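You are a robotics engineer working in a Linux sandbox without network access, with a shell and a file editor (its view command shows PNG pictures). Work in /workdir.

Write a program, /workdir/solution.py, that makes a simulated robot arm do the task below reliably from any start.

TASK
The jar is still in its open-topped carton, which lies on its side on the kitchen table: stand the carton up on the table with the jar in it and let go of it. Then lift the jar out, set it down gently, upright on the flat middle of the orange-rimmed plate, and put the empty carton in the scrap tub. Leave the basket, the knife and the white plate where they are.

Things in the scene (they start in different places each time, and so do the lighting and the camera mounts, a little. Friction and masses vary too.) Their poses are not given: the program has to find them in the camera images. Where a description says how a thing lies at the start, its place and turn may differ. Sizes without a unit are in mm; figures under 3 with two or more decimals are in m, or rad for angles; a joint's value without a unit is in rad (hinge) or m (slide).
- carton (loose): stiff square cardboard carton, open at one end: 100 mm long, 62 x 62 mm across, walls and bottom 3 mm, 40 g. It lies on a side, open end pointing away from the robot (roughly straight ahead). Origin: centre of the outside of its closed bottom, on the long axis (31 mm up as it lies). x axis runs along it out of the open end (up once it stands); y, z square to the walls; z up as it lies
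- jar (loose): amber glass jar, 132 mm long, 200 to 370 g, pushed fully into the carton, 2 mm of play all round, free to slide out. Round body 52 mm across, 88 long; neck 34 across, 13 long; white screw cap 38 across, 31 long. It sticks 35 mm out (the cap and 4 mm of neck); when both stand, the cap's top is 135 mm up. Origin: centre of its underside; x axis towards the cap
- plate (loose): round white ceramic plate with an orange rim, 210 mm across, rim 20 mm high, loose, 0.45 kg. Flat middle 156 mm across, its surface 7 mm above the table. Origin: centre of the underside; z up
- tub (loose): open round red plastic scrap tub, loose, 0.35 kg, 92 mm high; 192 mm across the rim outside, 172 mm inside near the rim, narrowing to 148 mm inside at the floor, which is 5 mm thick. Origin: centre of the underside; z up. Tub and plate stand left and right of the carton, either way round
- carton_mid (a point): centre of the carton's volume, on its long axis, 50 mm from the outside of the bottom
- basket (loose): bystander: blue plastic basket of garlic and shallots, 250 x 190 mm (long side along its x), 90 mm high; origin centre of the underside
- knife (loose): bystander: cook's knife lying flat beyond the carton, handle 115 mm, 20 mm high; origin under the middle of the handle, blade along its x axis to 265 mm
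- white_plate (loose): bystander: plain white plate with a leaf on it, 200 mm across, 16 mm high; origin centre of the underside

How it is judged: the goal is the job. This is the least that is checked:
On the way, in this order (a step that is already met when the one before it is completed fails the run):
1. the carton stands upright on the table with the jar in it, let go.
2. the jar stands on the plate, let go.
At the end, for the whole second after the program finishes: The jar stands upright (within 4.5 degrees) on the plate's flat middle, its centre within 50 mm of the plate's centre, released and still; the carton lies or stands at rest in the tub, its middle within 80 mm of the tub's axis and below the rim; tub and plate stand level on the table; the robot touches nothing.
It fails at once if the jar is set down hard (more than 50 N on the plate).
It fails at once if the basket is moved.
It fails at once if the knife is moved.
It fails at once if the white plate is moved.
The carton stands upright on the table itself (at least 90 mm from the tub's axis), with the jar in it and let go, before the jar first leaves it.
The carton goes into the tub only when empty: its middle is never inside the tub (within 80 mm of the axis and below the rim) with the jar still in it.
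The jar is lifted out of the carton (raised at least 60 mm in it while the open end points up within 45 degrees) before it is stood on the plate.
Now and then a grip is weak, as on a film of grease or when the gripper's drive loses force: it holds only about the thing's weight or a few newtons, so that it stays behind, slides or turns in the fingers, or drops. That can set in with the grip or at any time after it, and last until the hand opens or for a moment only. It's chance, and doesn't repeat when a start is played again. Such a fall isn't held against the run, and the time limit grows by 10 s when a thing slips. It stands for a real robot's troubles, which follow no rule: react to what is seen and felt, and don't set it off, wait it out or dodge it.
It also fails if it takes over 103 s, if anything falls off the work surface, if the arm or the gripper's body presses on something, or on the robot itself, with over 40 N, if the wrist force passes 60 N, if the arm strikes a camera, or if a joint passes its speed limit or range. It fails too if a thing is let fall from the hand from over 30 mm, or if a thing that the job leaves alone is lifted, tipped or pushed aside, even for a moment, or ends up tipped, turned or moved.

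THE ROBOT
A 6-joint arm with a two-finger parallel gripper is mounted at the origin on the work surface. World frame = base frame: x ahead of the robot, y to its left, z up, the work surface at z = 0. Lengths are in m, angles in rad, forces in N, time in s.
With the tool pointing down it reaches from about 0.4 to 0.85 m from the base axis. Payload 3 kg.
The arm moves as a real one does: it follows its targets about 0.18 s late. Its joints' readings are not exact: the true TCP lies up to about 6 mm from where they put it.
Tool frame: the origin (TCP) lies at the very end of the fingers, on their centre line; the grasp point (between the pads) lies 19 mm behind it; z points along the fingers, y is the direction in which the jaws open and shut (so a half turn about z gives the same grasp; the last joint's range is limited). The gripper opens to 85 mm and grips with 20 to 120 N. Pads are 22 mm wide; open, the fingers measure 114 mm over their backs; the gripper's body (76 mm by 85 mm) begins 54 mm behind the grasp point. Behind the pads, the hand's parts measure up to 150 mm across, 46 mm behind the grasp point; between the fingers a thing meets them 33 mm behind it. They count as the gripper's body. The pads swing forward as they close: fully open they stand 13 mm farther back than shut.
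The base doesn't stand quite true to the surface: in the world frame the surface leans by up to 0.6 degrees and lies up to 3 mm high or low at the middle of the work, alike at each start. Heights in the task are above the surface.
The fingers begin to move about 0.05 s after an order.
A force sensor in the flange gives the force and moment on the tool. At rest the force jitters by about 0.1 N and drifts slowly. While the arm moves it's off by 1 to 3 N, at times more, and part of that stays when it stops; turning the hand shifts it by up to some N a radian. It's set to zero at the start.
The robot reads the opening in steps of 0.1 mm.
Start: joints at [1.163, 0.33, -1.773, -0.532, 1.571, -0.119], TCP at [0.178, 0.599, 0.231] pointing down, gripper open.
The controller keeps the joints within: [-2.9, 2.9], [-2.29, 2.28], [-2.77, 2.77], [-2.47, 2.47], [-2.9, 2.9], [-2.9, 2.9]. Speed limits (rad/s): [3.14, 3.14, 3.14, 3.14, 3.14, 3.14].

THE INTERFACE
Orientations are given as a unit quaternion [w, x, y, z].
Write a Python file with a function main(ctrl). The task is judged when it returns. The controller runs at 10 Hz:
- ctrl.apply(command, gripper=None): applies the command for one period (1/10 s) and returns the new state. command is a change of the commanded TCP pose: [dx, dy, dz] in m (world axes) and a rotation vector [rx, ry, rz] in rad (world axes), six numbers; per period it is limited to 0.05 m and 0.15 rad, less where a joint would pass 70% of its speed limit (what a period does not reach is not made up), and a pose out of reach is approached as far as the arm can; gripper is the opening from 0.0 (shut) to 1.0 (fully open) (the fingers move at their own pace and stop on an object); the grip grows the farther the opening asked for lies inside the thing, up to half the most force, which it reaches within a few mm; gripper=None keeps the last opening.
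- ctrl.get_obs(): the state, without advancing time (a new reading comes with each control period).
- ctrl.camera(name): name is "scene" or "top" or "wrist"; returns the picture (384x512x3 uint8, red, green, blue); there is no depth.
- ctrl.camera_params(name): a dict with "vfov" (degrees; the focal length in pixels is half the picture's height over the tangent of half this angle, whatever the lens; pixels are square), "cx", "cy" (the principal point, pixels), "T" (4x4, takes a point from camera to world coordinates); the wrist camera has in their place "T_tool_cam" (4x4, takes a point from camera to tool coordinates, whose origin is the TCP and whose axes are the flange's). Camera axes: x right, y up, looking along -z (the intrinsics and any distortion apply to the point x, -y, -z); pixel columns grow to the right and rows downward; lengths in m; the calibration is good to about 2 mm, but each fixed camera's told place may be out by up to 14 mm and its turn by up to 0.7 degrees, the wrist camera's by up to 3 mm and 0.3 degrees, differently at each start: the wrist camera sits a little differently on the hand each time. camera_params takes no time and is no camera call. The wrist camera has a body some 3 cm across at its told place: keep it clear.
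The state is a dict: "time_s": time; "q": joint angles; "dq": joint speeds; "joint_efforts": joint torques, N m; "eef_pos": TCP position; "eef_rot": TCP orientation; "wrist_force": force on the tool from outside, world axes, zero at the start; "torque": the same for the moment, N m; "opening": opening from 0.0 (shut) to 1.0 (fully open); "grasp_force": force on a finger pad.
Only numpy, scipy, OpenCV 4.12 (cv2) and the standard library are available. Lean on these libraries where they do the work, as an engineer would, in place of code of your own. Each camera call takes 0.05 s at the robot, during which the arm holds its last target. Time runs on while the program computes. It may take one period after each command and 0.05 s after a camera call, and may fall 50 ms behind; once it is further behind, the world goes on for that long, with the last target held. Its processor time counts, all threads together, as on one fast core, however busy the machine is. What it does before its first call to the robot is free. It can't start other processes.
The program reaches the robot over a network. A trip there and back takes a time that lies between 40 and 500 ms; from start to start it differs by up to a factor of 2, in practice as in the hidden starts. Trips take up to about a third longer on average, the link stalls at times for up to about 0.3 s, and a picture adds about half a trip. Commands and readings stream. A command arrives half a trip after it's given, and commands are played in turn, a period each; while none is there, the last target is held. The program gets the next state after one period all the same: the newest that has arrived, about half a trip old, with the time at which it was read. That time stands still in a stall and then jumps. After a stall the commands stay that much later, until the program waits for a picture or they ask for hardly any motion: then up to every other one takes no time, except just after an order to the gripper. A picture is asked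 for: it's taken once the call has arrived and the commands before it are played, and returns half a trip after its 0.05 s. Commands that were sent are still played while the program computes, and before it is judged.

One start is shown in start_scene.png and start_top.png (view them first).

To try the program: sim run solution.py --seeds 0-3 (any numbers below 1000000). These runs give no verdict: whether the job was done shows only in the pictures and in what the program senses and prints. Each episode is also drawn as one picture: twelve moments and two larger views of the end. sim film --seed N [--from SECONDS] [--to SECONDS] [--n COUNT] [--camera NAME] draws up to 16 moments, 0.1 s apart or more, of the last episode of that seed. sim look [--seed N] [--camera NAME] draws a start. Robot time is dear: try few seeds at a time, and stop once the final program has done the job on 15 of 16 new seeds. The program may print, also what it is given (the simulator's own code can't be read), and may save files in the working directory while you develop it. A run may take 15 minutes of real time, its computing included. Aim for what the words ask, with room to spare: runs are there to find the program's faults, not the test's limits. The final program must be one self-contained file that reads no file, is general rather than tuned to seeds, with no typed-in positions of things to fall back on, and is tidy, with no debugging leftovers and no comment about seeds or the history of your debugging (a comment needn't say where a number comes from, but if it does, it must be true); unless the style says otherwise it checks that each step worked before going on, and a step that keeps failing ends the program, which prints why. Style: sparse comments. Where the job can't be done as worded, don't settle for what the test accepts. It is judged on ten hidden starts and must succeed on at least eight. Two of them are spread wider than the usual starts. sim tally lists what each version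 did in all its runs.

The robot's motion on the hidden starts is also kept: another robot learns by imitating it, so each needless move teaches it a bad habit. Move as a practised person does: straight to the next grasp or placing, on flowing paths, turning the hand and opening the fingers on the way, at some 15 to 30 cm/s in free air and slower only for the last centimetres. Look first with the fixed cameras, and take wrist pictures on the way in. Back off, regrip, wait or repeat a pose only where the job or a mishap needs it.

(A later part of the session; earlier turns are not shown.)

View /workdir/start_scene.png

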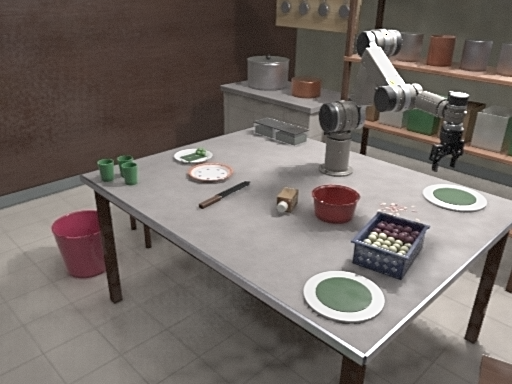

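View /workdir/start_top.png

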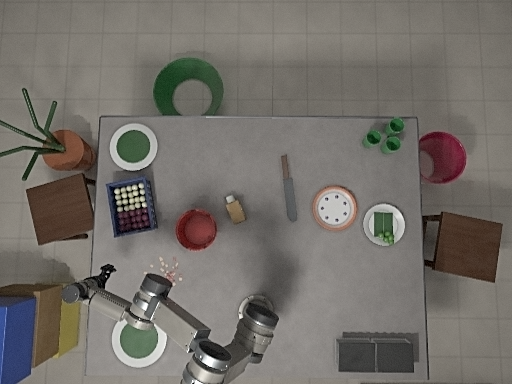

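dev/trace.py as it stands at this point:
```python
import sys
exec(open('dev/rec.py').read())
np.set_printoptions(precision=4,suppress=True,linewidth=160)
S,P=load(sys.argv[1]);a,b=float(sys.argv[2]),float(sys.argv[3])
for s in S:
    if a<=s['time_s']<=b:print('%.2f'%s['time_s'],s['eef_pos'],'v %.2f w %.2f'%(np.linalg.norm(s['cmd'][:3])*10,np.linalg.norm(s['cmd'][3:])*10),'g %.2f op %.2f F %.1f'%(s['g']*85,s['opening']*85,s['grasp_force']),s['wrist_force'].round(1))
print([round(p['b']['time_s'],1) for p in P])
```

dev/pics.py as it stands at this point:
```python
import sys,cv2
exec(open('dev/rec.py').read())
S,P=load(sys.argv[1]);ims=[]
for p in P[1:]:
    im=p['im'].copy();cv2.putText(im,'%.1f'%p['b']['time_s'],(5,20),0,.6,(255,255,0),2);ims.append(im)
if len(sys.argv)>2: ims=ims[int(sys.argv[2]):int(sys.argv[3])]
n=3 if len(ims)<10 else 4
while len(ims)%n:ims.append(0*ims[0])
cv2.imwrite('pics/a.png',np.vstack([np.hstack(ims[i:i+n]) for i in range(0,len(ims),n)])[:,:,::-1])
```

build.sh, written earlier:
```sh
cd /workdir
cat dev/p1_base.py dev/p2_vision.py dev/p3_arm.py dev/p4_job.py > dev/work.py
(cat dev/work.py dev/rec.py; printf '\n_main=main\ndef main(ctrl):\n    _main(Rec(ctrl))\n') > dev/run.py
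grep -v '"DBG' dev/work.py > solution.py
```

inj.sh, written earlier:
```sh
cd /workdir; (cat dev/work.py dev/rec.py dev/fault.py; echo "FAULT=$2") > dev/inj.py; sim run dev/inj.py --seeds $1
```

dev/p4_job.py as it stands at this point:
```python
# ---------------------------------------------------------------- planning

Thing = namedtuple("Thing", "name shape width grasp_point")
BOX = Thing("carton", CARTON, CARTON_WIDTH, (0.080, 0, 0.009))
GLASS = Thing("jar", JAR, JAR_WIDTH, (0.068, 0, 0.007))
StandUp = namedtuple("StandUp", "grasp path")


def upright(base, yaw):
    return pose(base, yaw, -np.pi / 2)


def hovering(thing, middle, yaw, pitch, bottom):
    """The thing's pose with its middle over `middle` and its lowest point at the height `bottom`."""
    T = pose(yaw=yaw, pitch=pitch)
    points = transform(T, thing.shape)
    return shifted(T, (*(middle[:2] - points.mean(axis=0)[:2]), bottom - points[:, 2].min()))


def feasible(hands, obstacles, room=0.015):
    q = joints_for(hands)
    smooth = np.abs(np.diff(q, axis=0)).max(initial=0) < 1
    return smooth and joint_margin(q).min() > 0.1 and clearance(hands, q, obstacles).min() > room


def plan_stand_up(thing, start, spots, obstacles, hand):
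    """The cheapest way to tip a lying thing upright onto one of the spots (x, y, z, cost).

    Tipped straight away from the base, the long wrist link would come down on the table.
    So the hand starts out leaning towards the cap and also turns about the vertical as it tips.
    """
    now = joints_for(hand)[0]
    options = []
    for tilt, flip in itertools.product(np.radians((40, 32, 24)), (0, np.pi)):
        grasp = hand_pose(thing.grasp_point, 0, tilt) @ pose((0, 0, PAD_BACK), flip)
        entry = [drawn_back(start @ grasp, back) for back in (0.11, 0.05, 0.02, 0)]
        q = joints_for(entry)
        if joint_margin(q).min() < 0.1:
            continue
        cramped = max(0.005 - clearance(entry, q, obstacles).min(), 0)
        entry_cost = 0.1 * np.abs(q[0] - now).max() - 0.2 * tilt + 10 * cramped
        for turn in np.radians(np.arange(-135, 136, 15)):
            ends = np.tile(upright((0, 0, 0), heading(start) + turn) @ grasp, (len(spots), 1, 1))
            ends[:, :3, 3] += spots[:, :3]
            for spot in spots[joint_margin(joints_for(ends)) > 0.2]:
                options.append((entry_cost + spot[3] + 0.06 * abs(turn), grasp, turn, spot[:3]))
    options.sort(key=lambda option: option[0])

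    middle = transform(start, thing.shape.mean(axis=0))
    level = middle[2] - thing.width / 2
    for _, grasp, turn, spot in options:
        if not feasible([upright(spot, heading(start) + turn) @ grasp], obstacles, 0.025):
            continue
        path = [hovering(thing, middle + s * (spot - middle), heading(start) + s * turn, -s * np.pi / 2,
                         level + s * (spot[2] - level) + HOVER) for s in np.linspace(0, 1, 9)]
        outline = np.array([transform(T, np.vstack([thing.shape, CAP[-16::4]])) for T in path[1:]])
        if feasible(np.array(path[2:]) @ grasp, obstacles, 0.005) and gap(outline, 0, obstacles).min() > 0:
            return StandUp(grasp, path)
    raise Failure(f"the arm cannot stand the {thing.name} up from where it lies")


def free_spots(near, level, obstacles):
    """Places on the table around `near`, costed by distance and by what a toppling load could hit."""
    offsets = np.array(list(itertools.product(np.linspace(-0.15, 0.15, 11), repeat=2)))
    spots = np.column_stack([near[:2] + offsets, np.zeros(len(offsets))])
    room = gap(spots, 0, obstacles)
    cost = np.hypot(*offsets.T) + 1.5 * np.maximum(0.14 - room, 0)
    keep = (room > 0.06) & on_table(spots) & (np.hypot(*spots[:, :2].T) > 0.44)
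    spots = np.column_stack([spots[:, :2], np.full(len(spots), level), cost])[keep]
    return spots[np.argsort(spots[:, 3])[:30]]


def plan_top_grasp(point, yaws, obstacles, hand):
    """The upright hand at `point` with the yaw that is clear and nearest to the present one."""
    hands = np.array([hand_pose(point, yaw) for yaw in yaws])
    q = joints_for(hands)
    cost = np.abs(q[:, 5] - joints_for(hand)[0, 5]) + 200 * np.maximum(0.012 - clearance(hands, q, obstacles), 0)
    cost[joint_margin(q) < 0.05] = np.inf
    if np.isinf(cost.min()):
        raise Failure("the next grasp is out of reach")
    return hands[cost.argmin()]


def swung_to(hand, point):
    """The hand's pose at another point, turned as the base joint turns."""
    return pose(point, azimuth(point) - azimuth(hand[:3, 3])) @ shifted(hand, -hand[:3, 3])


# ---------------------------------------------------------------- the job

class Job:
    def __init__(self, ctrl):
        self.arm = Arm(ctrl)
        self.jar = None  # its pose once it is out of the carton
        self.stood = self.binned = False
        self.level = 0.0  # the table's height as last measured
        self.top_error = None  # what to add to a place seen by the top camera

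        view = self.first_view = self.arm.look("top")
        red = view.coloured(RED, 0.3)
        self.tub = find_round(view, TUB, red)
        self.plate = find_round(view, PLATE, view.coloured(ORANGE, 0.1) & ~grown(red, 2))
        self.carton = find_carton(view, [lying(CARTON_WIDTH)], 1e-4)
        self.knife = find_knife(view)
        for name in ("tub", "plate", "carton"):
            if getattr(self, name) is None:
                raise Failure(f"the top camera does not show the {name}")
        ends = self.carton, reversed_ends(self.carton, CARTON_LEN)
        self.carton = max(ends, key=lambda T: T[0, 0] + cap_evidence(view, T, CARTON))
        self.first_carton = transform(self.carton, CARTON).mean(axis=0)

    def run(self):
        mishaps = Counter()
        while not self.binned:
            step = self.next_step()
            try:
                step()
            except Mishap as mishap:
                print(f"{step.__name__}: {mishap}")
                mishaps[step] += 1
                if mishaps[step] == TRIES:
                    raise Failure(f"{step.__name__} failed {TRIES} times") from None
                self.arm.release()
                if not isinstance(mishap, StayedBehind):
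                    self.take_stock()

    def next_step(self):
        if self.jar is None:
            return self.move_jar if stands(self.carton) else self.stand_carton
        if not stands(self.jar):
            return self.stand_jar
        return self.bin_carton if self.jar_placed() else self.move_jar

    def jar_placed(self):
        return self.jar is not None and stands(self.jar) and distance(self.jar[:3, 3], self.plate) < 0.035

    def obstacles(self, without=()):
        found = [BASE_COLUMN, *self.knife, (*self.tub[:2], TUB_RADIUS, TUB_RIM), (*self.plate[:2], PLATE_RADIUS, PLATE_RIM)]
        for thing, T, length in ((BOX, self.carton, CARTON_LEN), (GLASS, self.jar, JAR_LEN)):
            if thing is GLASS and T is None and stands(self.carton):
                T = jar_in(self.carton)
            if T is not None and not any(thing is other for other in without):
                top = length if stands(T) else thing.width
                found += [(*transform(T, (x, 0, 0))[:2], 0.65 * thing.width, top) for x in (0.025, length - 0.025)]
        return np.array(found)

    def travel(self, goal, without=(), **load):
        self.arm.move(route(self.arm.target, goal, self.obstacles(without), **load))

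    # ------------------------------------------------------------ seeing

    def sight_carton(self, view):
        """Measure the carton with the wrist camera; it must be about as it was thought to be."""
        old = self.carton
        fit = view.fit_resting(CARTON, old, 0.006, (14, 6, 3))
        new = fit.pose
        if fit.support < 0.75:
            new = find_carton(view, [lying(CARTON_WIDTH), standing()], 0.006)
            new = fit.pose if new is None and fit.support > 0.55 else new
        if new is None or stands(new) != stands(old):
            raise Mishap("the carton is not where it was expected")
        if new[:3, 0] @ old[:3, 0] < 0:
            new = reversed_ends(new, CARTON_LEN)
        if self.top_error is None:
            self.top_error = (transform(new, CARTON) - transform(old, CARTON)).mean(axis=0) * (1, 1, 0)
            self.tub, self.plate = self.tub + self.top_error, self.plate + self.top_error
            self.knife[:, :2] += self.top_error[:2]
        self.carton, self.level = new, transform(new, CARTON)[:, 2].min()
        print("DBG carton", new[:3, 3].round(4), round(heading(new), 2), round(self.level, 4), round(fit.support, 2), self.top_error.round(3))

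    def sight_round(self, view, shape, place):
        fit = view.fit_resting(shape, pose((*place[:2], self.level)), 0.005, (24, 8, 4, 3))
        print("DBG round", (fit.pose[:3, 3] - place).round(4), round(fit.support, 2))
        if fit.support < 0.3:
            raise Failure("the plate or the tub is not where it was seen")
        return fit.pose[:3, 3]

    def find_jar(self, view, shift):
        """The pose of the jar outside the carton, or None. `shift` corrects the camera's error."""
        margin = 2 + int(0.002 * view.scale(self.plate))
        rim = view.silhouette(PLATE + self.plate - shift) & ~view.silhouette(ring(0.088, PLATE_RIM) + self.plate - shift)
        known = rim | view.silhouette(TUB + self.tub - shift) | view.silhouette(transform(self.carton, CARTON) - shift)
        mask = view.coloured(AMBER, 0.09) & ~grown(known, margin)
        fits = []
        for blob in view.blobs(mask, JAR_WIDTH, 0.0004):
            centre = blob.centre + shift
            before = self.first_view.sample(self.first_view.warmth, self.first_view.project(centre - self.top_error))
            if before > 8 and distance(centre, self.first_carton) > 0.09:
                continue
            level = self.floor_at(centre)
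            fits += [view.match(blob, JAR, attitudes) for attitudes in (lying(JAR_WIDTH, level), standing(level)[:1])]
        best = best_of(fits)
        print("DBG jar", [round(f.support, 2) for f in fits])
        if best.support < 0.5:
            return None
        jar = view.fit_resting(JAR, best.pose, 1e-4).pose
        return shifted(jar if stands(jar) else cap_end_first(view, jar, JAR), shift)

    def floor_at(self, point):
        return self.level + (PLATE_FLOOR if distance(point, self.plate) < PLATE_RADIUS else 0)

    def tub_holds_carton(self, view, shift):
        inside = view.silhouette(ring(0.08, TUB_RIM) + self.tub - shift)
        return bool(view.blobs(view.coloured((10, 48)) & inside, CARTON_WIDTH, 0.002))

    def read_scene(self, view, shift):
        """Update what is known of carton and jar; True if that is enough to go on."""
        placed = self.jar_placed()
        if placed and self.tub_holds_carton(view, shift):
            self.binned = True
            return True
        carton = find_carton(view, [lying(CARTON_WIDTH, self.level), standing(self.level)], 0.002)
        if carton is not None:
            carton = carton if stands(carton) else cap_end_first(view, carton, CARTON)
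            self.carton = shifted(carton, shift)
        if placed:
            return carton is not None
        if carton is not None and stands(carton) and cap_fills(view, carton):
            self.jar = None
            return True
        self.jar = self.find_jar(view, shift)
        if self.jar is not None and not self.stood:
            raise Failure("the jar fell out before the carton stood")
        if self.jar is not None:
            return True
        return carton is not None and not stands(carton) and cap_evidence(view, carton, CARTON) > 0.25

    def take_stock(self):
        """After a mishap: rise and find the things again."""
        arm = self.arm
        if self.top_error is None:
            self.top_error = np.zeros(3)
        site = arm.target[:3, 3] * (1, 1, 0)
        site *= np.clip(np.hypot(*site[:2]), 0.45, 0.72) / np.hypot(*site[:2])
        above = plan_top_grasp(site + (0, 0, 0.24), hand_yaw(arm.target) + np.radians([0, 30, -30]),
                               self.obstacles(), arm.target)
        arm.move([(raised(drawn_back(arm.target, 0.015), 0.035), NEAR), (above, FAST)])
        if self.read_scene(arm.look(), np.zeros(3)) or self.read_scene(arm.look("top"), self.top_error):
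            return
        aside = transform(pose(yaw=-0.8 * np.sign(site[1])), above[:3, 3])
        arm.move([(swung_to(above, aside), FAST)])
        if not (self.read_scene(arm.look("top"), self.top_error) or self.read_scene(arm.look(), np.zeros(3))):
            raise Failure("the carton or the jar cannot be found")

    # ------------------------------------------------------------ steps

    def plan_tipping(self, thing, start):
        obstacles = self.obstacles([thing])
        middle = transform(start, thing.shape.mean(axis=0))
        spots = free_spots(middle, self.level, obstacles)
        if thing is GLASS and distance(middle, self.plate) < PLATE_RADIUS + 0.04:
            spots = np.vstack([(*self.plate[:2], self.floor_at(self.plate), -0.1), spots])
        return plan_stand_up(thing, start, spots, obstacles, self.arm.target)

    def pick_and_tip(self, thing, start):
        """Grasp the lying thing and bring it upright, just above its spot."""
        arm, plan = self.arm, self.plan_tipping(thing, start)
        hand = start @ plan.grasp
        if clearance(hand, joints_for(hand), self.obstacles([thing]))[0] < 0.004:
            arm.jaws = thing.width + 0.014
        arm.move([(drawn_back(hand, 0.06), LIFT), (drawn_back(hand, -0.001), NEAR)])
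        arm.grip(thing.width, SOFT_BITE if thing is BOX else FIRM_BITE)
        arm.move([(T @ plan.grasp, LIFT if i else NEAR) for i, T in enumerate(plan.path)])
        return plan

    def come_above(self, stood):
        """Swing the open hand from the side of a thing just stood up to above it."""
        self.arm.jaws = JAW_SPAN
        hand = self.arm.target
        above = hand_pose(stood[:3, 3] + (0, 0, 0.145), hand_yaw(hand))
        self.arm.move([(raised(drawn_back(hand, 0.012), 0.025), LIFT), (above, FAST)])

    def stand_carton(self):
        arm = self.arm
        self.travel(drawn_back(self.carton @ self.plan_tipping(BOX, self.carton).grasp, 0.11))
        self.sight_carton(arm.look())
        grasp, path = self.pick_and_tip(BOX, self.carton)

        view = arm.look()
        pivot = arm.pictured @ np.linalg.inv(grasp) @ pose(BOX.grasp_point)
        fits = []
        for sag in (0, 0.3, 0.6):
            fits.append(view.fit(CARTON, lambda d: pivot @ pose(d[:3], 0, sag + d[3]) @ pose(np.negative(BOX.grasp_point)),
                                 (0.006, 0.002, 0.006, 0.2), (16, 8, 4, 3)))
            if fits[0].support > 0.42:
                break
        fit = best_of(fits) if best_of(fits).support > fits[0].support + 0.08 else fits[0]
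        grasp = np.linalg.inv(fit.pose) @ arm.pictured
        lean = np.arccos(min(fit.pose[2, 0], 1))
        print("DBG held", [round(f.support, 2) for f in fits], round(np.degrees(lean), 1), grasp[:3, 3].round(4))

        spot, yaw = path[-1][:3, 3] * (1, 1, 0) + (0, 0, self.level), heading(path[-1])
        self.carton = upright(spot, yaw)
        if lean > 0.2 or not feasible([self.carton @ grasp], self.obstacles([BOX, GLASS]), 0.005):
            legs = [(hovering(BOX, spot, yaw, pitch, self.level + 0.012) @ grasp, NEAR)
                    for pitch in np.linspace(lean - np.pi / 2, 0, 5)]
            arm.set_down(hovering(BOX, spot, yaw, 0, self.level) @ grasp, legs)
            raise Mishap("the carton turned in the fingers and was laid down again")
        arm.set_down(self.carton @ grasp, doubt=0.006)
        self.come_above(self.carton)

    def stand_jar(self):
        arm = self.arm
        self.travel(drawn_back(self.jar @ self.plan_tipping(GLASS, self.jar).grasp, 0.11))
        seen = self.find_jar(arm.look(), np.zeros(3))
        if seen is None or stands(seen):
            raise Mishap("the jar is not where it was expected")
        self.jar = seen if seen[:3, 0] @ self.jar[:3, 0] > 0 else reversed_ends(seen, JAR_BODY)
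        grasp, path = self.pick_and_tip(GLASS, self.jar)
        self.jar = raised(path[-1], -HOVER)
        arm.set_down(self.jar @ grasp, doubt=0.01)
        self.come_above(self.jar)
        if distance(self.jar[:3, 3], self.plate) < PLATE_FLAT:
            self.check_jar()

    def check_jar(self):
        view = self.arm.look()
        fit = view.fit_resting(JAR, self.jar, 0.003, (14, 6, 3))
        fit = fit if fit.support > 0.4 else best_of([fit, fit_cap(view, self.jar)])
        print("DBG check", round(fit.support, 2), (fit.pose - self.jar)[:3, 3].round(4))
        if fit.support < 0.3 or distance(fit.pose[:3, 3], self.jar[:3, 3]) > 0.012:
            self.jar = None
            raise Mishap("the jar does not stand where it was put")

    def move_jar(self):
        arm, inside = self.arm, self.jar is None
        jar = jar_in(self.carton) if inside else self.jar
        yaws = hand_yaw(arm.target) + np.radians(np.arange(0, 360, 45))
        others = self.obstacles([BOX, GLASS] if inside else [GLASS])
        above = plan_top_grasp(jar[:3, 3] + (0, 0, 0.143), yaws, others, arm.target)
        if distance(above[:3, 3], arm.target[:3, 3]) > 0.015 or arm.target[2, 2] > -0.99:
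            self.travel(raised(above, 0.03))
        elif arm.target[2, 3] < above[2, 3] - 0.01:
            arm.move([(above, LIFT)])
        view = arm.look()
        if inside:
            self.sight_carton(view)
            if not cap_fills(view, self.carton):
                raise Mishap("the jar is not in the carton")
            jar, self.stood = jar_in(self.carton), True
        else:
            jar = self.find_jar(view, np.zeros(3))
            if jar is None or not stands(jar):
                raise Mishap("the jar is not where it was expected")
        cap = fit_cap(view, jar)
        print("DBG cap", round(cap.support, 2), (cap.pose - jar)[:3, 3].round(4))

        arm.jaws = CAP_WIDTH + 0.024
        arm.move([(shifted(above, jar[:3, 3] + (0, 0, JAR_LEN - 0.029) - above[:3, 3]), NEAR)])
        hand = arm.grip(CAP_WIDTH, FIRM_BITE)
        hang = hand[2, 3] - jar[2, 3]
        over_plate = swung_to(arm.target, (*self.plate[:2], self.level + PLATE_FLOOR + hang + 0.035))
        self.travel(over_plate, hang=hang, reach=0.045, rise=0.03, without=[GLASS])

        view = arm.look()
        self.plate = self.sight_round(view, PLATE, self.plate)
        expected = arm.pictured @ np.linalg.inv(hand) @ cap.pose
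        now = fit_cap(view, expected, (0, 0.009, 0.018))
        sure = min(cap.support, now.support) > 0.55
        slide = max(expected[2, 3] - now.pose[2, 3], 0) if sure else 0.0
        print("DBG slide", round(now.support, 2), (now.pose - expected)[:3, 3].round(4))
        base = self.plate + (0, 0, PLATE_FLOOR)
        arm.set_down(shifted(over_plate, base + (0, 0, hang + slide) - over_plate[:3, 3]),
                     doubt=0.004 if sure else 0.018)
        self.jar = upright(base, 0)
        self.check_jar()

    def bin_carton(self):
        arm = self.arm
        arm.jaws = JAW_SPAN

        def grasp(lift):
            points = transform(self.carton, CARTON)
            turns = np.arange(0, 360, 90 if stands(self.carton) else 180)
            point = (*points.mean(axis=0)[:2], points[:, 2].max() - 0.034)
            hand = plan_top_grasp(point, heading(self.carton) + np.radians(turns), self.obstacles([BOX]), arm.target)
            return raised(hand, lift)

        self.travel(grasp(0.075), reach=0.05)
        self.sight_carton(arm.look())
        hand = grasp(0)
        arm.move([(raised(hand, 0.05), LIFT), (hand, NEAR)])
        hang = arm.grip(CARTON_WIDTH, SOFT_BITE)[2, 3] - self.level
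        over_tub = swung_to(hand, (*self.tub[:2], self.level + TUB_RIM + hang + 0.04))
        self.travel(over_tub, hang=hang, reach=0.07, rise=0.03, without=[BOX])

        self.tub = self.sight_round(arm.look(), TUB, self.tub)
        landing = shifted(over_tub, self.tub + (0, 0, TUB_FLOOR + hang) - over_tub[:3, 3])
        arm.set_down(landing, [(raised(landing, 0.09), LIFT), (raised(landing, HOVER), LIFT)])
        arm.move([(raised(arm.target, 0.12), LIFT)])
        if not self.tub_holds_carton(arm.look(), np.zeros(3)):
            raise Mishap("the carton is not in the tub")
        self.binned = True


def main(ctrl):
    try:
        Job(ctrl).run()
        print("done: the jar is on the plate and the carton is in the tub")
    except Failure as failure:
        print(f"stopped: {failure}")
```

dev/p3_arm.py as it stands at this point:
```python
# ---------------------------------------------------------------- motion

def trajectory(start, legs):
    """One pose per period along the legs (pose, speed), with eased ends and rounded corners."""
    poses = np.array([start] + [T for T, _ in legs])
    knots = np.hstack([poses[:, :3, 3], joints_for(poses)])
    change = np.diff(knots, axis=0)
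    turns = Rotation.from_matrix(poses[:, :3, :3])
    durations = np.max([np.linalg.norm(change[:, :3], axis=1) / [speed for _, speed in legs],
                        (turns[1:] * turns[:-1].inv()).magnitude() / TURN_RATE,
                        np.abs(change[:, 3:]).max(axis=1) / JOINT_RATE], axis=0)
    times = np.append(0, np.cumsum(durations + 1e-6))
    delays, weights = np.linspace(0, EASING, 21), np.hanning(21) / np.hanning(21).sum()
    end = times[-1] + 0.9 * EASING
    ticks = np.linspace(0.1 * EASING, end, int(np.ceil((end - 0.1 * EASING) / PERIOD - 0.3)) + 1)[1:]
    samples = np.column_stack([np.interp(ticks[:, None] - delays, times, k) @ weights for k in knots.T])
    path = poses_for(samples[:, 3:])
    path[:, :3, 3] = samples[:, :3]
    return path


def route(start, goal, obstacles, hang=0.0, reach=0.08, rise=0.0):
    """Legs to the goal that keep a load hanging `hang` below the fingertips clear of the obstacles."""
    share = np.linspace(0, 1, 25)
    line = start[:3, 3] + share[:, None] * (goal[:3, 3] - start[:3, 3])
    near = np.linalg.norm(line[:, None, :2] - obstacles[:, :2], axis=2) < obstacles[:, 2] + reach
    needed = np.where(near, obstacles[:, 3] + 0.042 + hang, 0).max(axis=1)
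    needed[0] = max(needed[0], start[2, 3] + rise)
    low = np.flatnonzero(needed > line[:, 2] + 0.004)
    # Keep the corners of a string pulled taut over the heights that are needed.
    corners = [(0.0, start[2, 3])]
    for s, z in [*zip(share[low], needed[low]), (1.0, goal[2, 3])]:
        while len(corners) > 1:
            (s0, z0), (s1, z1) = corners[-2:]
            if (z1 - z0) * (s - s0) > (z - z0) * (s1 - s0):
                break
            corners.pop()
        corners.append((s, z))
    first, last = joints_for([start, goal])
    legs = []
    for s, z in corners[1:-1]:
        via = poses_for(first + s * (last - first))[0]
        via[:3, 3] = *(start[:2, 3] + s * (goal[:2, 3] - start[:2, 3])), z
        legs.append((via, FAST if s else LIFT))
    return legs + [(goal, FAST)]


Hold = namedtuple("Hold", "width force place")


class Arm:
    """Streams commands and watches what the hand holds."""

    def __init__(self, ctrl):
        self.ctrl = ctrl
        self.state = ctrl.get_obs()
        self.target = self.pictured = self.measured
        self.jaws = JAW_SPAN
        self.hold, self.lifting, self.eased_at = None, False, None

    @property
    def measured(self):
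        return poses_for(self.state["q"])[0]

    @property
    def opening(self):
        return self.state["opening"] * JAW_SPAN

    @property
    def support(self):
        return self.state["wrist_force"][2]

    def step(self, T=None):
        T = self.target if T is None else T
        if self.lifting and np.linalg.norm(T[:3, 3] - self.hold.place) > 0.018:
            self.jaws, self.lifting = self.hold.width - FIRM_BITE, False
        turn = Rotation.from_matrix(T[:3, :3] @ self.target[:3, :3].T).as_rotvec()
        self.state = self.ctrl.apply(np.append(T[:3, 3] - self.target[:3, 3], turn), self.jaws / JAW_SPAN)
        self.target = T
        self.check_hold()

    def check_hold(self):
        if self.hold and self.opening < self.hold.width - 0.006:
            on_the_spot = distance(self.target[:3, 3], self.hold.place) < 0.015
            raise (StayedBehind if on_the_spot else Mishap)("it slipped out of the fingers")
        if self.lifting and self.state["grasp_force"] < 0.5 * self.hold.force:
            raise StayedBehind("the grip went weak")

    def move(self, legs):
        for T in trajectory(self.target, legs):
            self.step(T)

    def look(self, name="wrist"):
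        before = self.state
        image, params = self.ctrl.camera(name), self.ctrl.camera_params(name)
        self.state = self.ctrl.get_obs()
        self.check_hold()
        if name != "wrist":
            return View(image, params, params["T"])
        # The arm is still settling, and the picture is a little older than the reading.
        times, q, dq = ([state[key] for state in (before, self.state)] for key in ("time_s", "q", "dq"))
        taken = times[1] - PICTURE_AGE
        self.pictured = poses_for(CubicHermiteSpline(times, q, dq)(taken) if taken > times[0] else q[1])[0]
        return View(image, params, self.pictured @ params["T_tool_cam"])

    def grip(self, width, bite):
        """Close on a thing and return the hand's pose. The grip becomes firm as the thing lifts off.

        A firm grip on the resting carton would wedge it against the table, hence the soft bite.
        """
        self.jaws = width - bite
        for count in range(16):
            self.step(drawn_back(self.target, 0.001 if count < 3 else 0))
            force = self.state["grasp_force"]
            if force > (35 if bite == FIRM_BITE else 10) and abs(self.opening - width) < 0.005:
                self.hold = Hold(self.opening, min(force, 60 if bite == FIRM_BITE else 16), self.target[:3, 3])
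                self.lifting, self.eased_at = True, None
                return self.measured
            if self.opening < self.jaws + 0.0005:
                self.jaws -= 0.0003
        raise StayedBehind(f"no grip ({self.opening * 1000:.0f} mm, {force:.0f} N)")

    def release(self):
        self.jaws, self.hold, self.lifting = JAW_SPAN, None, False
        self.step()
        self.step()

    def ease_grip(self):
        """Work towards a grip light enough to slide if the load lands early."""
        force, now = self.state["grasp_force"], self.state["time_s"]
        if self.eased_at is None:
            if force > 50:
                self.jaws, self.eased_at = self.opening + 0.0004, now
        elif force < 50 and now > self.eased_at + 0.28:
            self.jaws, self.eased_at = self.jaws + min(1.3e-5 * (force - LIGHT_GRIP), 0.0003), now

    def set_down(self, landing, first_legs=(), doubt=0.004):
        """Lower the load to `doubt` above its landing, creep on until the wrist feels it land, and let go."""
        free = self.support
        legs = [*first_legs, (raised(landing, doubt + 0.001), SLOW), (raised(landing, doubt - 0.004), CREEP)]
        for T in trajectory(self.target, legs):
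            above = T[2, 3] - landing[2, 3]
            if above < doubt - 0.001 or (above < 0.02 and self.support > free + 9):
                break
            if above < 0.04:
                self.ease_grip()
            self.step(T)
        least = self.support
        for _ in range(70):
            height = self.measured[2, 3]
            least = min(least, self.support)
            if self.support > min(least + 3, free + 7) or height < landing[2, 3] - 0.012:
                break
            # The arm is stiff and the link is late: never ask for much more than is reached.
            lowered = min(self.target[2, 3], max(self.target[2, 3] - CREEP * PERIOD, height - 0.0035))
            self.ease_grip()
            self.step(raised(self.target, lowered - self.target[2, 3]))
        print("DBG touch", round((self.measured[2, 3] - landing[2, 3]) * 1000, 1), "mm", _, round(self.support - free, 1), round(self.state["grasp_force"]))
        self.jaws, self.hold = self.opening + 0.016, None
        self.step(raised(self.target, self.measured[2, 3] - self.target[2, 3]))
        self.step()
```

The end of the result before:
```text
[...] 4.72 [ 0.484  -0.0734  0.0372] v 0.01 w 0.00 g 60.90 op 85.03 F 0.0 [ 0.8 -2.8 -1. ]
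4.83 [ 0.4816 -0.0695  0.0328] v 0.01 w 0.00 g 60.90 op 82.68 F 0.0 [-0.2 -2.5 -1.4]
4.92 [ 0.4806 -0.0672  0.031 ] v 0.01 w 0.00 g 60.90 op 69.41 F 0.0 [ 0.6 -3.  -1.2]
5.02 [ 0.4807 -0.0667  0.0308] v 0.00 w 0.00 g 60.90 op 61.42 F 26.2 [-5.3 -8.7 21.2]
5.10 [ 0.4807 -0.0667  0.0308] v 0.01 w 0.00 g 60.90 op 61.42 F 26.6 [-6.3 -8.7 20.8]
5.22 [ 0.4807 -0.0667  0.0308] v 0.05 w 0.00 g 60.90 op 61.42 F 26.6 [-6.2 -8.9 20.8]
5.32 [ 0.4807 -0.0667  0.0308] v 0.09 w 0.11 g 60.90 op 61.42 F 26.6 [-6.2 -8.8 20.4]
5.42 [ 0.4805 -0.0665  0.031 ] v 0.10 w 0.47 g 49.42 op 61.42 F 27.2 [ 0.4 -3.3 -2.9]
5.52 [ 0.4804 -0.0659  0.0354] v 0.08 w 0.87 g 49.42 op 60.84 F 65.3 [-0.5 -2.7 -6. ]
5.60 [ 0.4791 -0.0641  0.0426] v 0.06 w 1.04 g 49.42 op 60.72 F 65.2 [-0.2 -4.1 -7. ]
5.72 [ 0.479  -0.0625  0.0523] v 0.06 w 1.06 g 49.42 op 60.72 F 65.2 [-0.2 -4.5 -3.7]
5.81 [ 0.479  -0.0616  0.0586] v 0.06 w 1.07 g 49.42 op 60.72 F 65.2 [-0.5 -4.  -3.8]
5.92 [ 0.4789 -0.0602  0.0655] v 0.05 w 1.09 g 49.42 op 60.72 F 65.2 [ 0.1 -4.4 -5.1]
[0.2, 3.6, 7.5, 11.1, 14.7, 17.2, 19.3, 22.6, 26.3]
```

```bash
cd /workdir; python3 - <<'E'
exec(open('dev/ed.py').read())
ed('dev/p4_job.py',("lean = np.arccos(min(fit.pose[2, 0], 1))","lean = np.arccos(min((arm.target @ np.linalg.inv(grasp))[2, 0], 1))"),("doubt=0.006","doubt=0.008"),("doubt=0.004 if sure","doubt=0.003 if sure"))
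ed('dev/p3_arm.py',("doubt=0.004","doubt=0.003"))
E
sh dev/build.sh; sh dev/inj.sh 4 "[(1,2,None,0.83),(3,16,4,4)]"; sh dev/inj.sh 9 "[(1,7,4,4),(4,9,4,4)]"
```

```text
seed 4: stopped at 8.47 s: the force at the wrist passed 60 N (8.47 s)
  peaks (forces smoothed over 0.04 s; joint_speed as a share of its limit): {'wrist_N': 60.07, 'joint_speed': 0.51}
  printed:
    log data/run_39198.pkl
    DBG carton [0.528  0.0934 0.0317] -0.08 0.0007 0.79 [ 0.008 -0.001  0.   ]
    inject 5.6
    DBG held [0.0, 0.0, np.float64(0.09)] 48.7 [ 0.082  -0.0007  0.0011]
    DBG touch 30.8 mm 0 46.0 22
seed 4 drawn, picture: /workdir/pics/film_19_4.png
1 run
seed 9: ran (41.86 s, 0.1 s of it while the program computed)
  peaks (forces smoothed over 0.04 s; joint_speed as a share of its limit): {'wrist_N': 23.35, 'joint_speed': 0.53}
  printed:
    log data/run_40885.pkl
    DBG carton [0.4619 0.0031 0.0337] 0.26 0.0027 0.78 [-0.011 -0.004  0.   ]
    inject 6.1
    stand_carton: it slipped out of the fingers
    DBG jar [0.15, 0.14]
    DBG carton [0.5031 0.0077 0.0341] 0.64 0.0031 0.84 [-0.011 -0.004  0.   ]
    DBG held [np.float64(0.45)] 3.3 [ 0.0709  0.0009 -0.0053]
    DBG touch 2.4 mm 13 3.6 15
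    DBG carton [0.5425 0.0351 0.0063] 0.9 0.0063 0.88 [-0.011 -0.004  0.   ]
    DBG cap 0.85 [ 0.0006 -0.0005 -0.0051]
    DBG round [ 0.0038 -0.0029  0.0057] 0.79
    DBG slide 0.85 [-0.0006  0.0017 -0.0006]
    DBG touch -0.6 mm 12 5.5 16
    DBG check 0.69 [ 0.0004 -0.003  -0.0023]
    DBG carton [0.5431 0.0347 0.0068] 0.89 0.0068 1.0 [-0.011 -0.004  0.   ]
    inject 29.8
    bin_carton: it slipped out of the fingers
    DBG carton [0.4953 0.2624 0.0065] -0.54 0.0065 0.95 [-0.011 -0.004  0.   ]
    DBG round [-0.006   0.0037  0.0072] 0.73
    DBG touch -0.1 mm 12 9.3 16
    done: the jar is on the plate and the carton is in the tub
seed 9 drawn, picture: /workdir/pics/film_20_9.png
1 run
```

```bash
cd /workdir; python3 dev/trace.py data/run_39198.pkl 5.3 9; python3 dev/pics.py data/run_39198.pkl; cp pics/a.png pics/b.png;  python3 dev/pics.py data/run_40885.pkl
```

View /workdir/pics/b.png

View /workdir/pics/a.png

```text
5.30 [0.5963 0.0885 0.0274] v 0.09 w 0.44 g 49.42 op 61.42 F 28.4 [ 2.   3.5 -2.5]
5.40 [0.5957 0.0885 0.0296] v 0.07 w 0.81 g 49.42 op 61.42 F 28.4 [ 1.5  3.5 -3.6]
5.50 [0.5973 0.0885 0.0366] v 0.06 w 0.97 g 49.42 op 60.96 F 65.3 [ 2.9  3.5 -3.9]
5.60 [0.5965 0.0885 0.0457] v 0.05 w 0.98 g 49.42 op 60.96 F 65.3 [ 2.6  4.3 -2.8]
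5.70 [0.5967 0.0897 0.0531] v 0.05 w 0.98 g 61.79 op 60.96 F 65.3 [ 2.9  2.8 -1.2]
5.80 [0.5971 0.0912 0.0595] v 0.05 w 0.97 g 61.79 op 60.96 F 65.4 [ 2.6  3.6 -1.3]
5.90 [0.5975 0.0912 0.065 ] v 0.04 w 0.97 g 61.79 op 61.66 F 7.8 [ 1.   2.9 -2.4]
6.00 [0.598  0.0906 0.0702] v 0.04 w 0.98 g 61.79 op 61.78 F 1.2 [ 2.7  2.2 -1.8]
6.10 [0.5981 0.0905 0.0749] v 0.03 w 0.99 g 61.79 op 61.78 F 0.0 [1.3 4.5 0.4]
6.19 [0.5981 0.0884 0.0788] v 0.03 w 1.01 g 61.79 op 61.78 F 0.0 [0.5 4.7 0.5]
6.29 [0.598  0.0852 0.0825] v 0.03 w 1.05 g 61.79 op 61.78 F 0.0 [0.4 3.8 0.4]
6.40 [0.5974 0.0841 0.0862] v 0.02 w 1.11 g 61.79 op 61.78 F 0.0 [ 2.4  3.6 -1. ]
6.50 [0.5979 0.0837 0.0933] v 0.02 w 1.16 g 61.79 op 61.78 F 0.0 [ 1.1  5.2 -0.3]
6.59 [0.5975 0.0835 0.0969] v 0.02 w 1.19 g 61.79 op 61.78 F 0.0 [ 0.5  4.3 -1.1]
6.70 [0.5964 0.0834 0.0993] v 0.02 w 1.19 g 61.79 op 61.78 F 0.0 [ 1.9  3.7 -1.2]
6.79 [0.5954 0.0835 0.1007] v 0.02 w 1.16 g 61.79 op 61.78 F 0.0 [ 0.9  4.7 -2.4]
6.88 [0.5944 0.0836 0.1015] v 0.02 w 0.92 g 61.79 op 61.78 F 0.0 [ 2.   4.8 -1.8]
6.99 [0.5927 0.0841 0.102 ] v 0.01 w 0.44 g 61.79 op 61.78 F 0.0 [ 4.3  4.8 -0.5]
7.09 [0.5884 0.0841 0.0994] v 0.00 w 0.08 g 61.79 op 61.78 F 0.0 [ 1.1  4.1 -2.6]
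7.51 [0.5826 0.0863 0.0968] v 0.01 w 0.00 g 61.79 op 61.78 F 0.0 [ 2.4  4.7 -2.1]
7.62 [0.5822 0.0859 0.0958] v 0.04 w 0.02 g 61.79 op 61.78 F 0.0 [ 2.3  4.7 -1.9]
7.71 [0.5823 0.0856 0.0949] v 0.08 w 0.24 g 61.79 op 61.78 F 0.0 [ 2.7  4.5 -1.6]
7.82 [0.5833 0.0856 0.0943] v 0.07 w 0.70 g 61.79 op 61.78 F 0.0 [ 2.5  5.4 -2.5]
7.92 [0.5858 0.082  0.0929] v 0.07 w 1.07 g 61.79 op 61.78 F 0.0 [ 2.3  7.  -1.6]
8.02 [0.59   0.0775 0.0877] v 0.07 w 1.17 g 61.79 op 61.78 F 0.0 [ 0.8  5.4 -1.6]
8.12 [0.5956 0.0743 0.0842] v 0.08 w 1.18 g 61.79 op 61.78 F 0.0 [ 2.   4.8 -2.5]
8.21 [0.5986 0.072  0.0787] v 0.08 w 1.16 g 61.79 op 61.78 F 0.0 [ 3.   4.2 -1.4]
8.31 [0.6002 0.07   0.0713] v 0.08 w 0.98 g 61.79 op 61.78 F 0.0 [3.7 5.9 0.2]
8.42 [0.6002 0.0688 0.0635] v 0.07 w 0.54 g 61.79 op 61.78 F 22.2 [-15.1  12.2  43.3]
[0.1, 3.3, 7.4]
```

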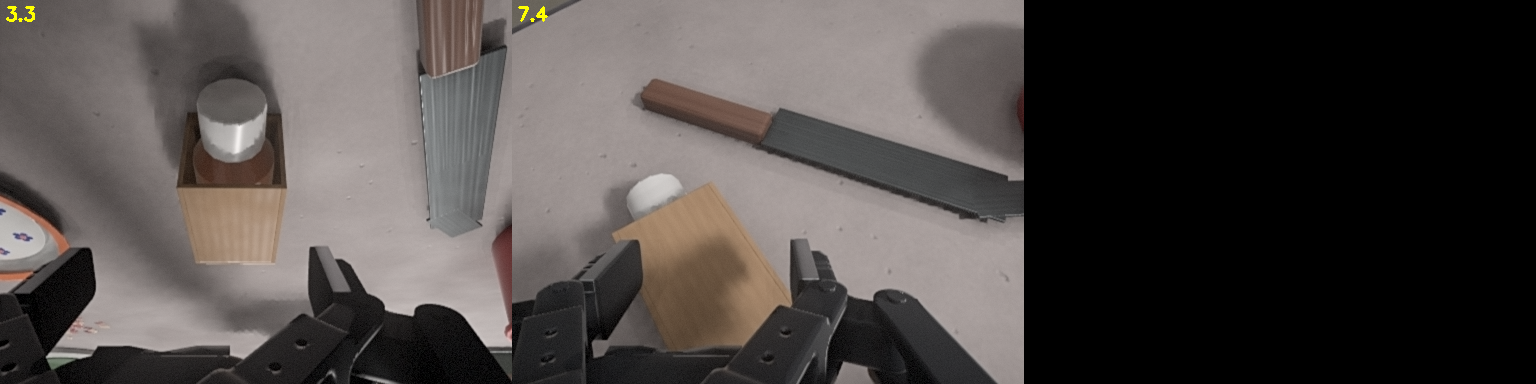

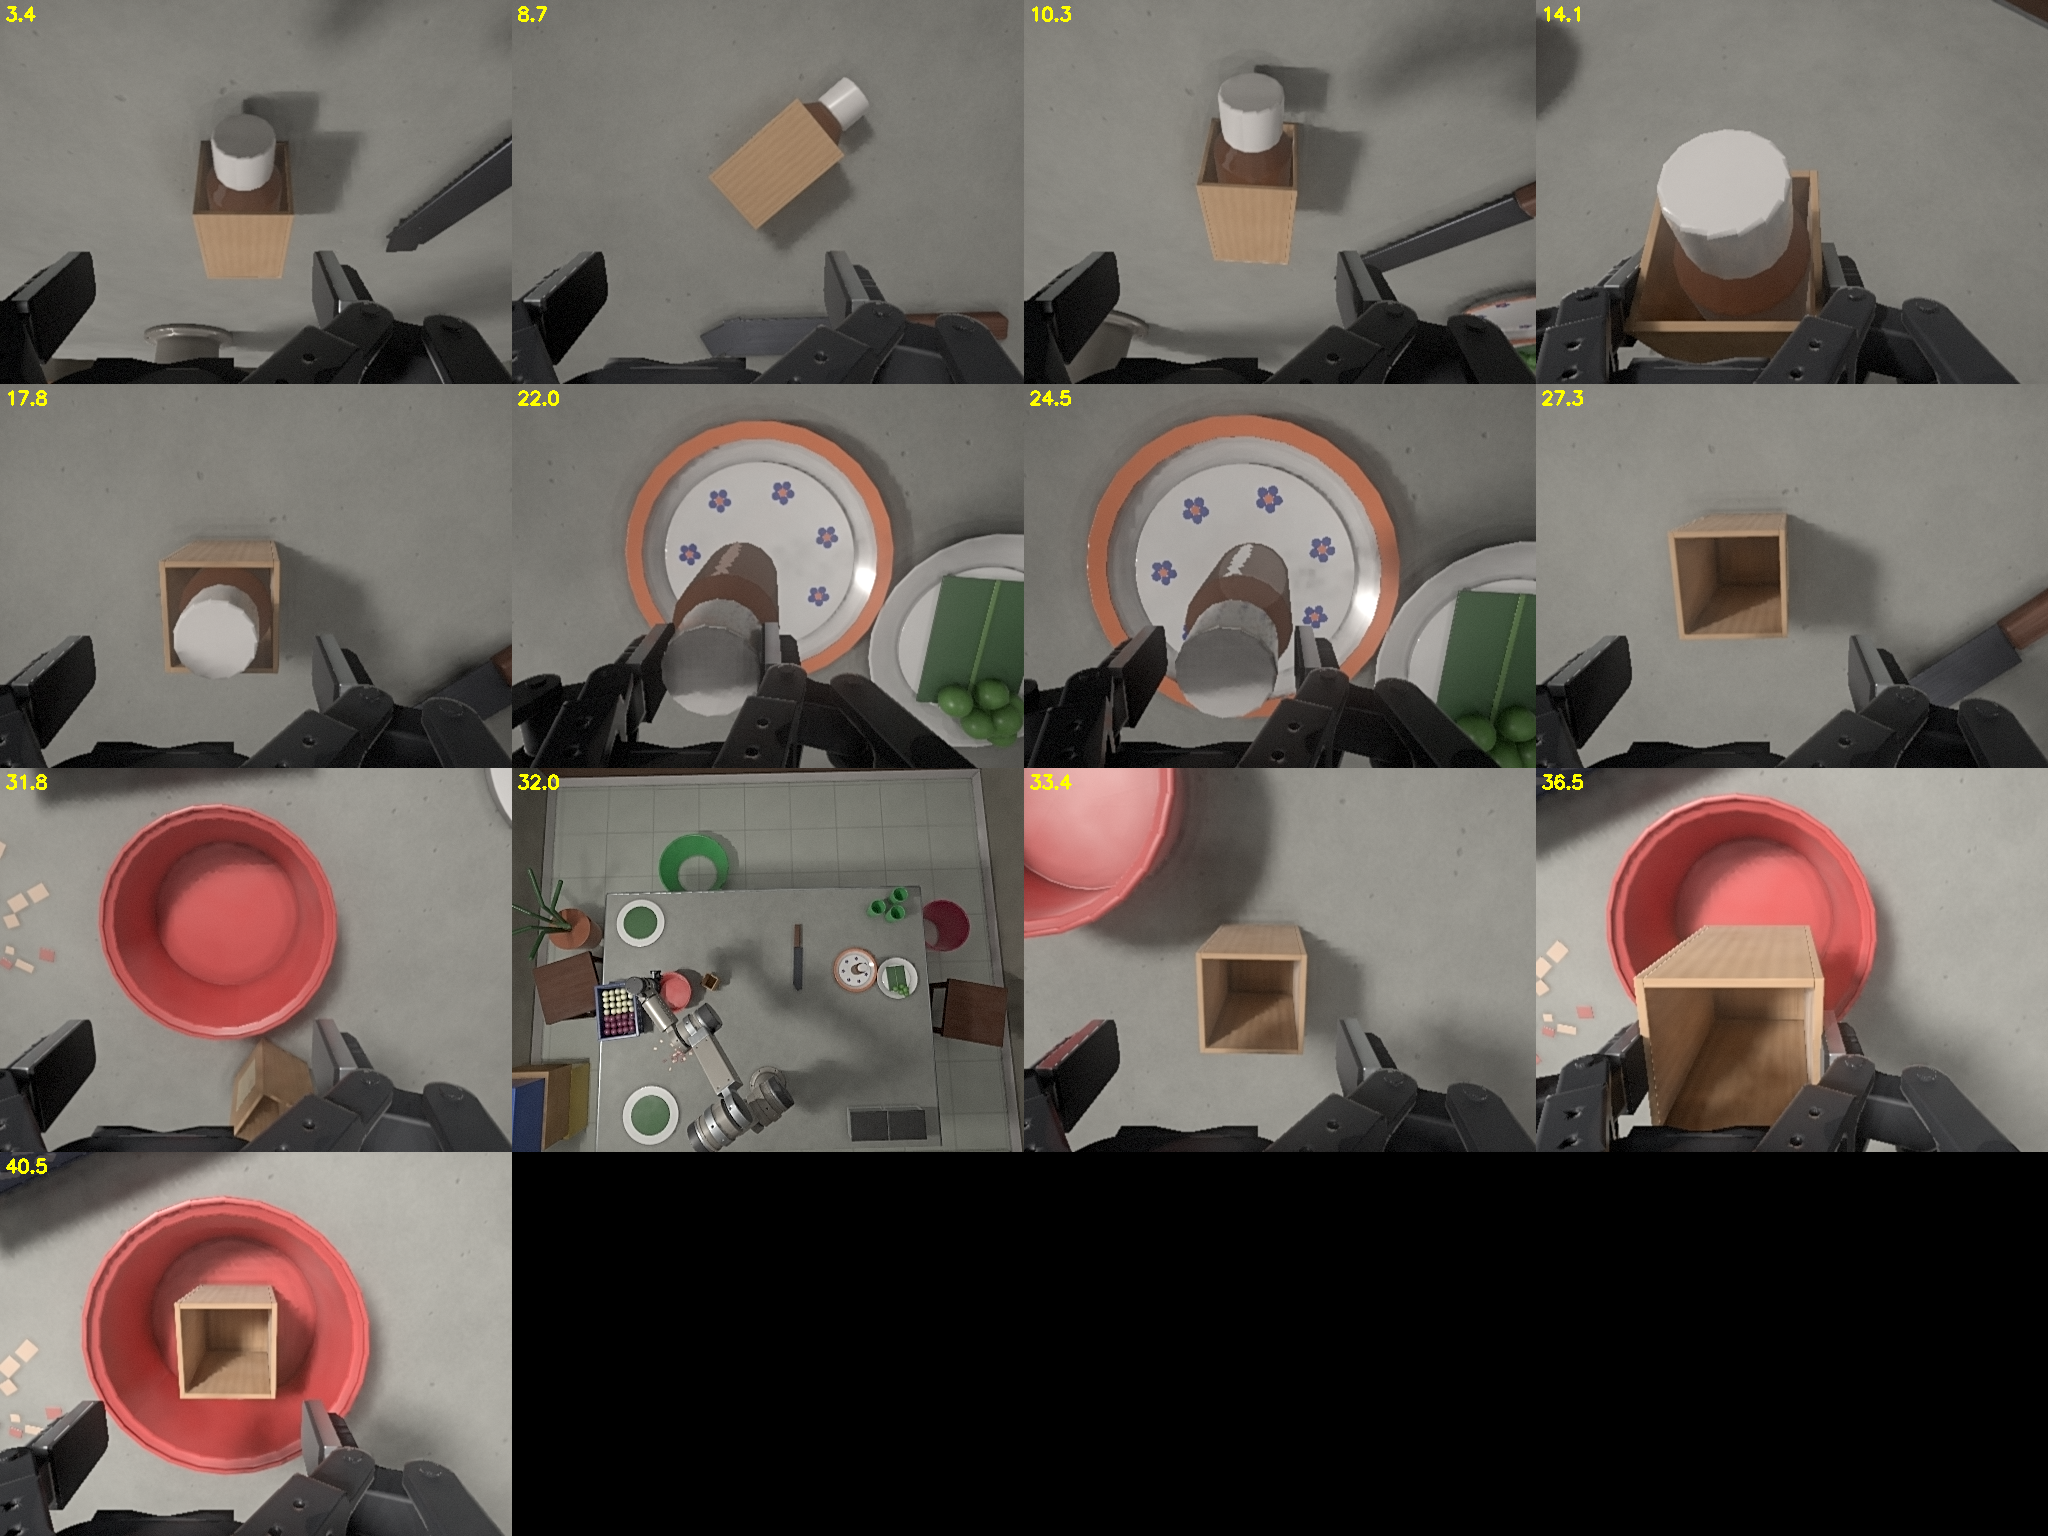

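```bash
cd /workdir; python3 - <<'E'
exec(open('dev/ed.py').read())
ed('dev/p4_job.py',("""        grasp = np.linalg.inv(fit.pose) @ arm.pictured
""","""        if fit.support < 0.22:
            raise Mishap("the carton is not seen in the hand")
        grasp = np.linalg.inv(fit.pose) @ arm.pictured
"""))
ed('dev/p3_arm.py',("""        if self.lifting and self.state["grasp_force"] <""","""        if self.hold and self.eased_at and self.state["grasp_force"] < 0.5:
            raise Mishap("it slipped while being set down")
        if self.lifting and self.state["grasp_force"] <"""))
E
sh dev/build.sh; sh dev/inj.sh 4 "[(1,2,None,0.72),(3,14,4,4)]"
```

```text
seed 4: ran (23.8 s)
  peaks (forces smoothed over 0.04 s; joint_speed as a share of its limit): {'wrist_N': 10.11, 'joint_speed': 0.51}
  printed:
    log data/run_39198.pkl
    DBG carton [0.528  0.0934 0.0317] -0.08 0.0007 0.79 [ 0.008 -0.001  0.   ]
    inject 5.6
    DBG held [np.float64(0.22), np.float64(0.43), np.float64(0.43)] 10.6 [ 0.0886 -0.0001  0.0011]
    DBG touch 8.0 mm 1 3.0 3
    DBG carton [0.5712 0.101  0.0025] -0.85 0.0025 0.88 [ 0.008 -0.001  0.   ]
    DBG cap 0.82 [ 0.0015  0.0016 -0.0046]
    DBG round [0.0008 0.0039 0.0062] 0.77
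    DBG slide 0.64 [-0.0014  0.0006 -0.002 ]
    DBG touch -5.2 mm 16 3.4 16
    DBG check 0.68 [ 0.0012  0.002  -0.0036]
    DBG carton [0.5711 0.1003 0.0021] -0.85 0.0021 0.99 [ 0.008 -0.001  0.   ]
    inject 20.2
    DBG round [ 0.0081 -0.006   0.0022] 0.97
    bin_carton: it slipped out of the fingers
    done: the jar is on the plate and the carton is in the tub
seed 4 drawn, picture: /workdir/pics/film_21_4.png
1 run
```

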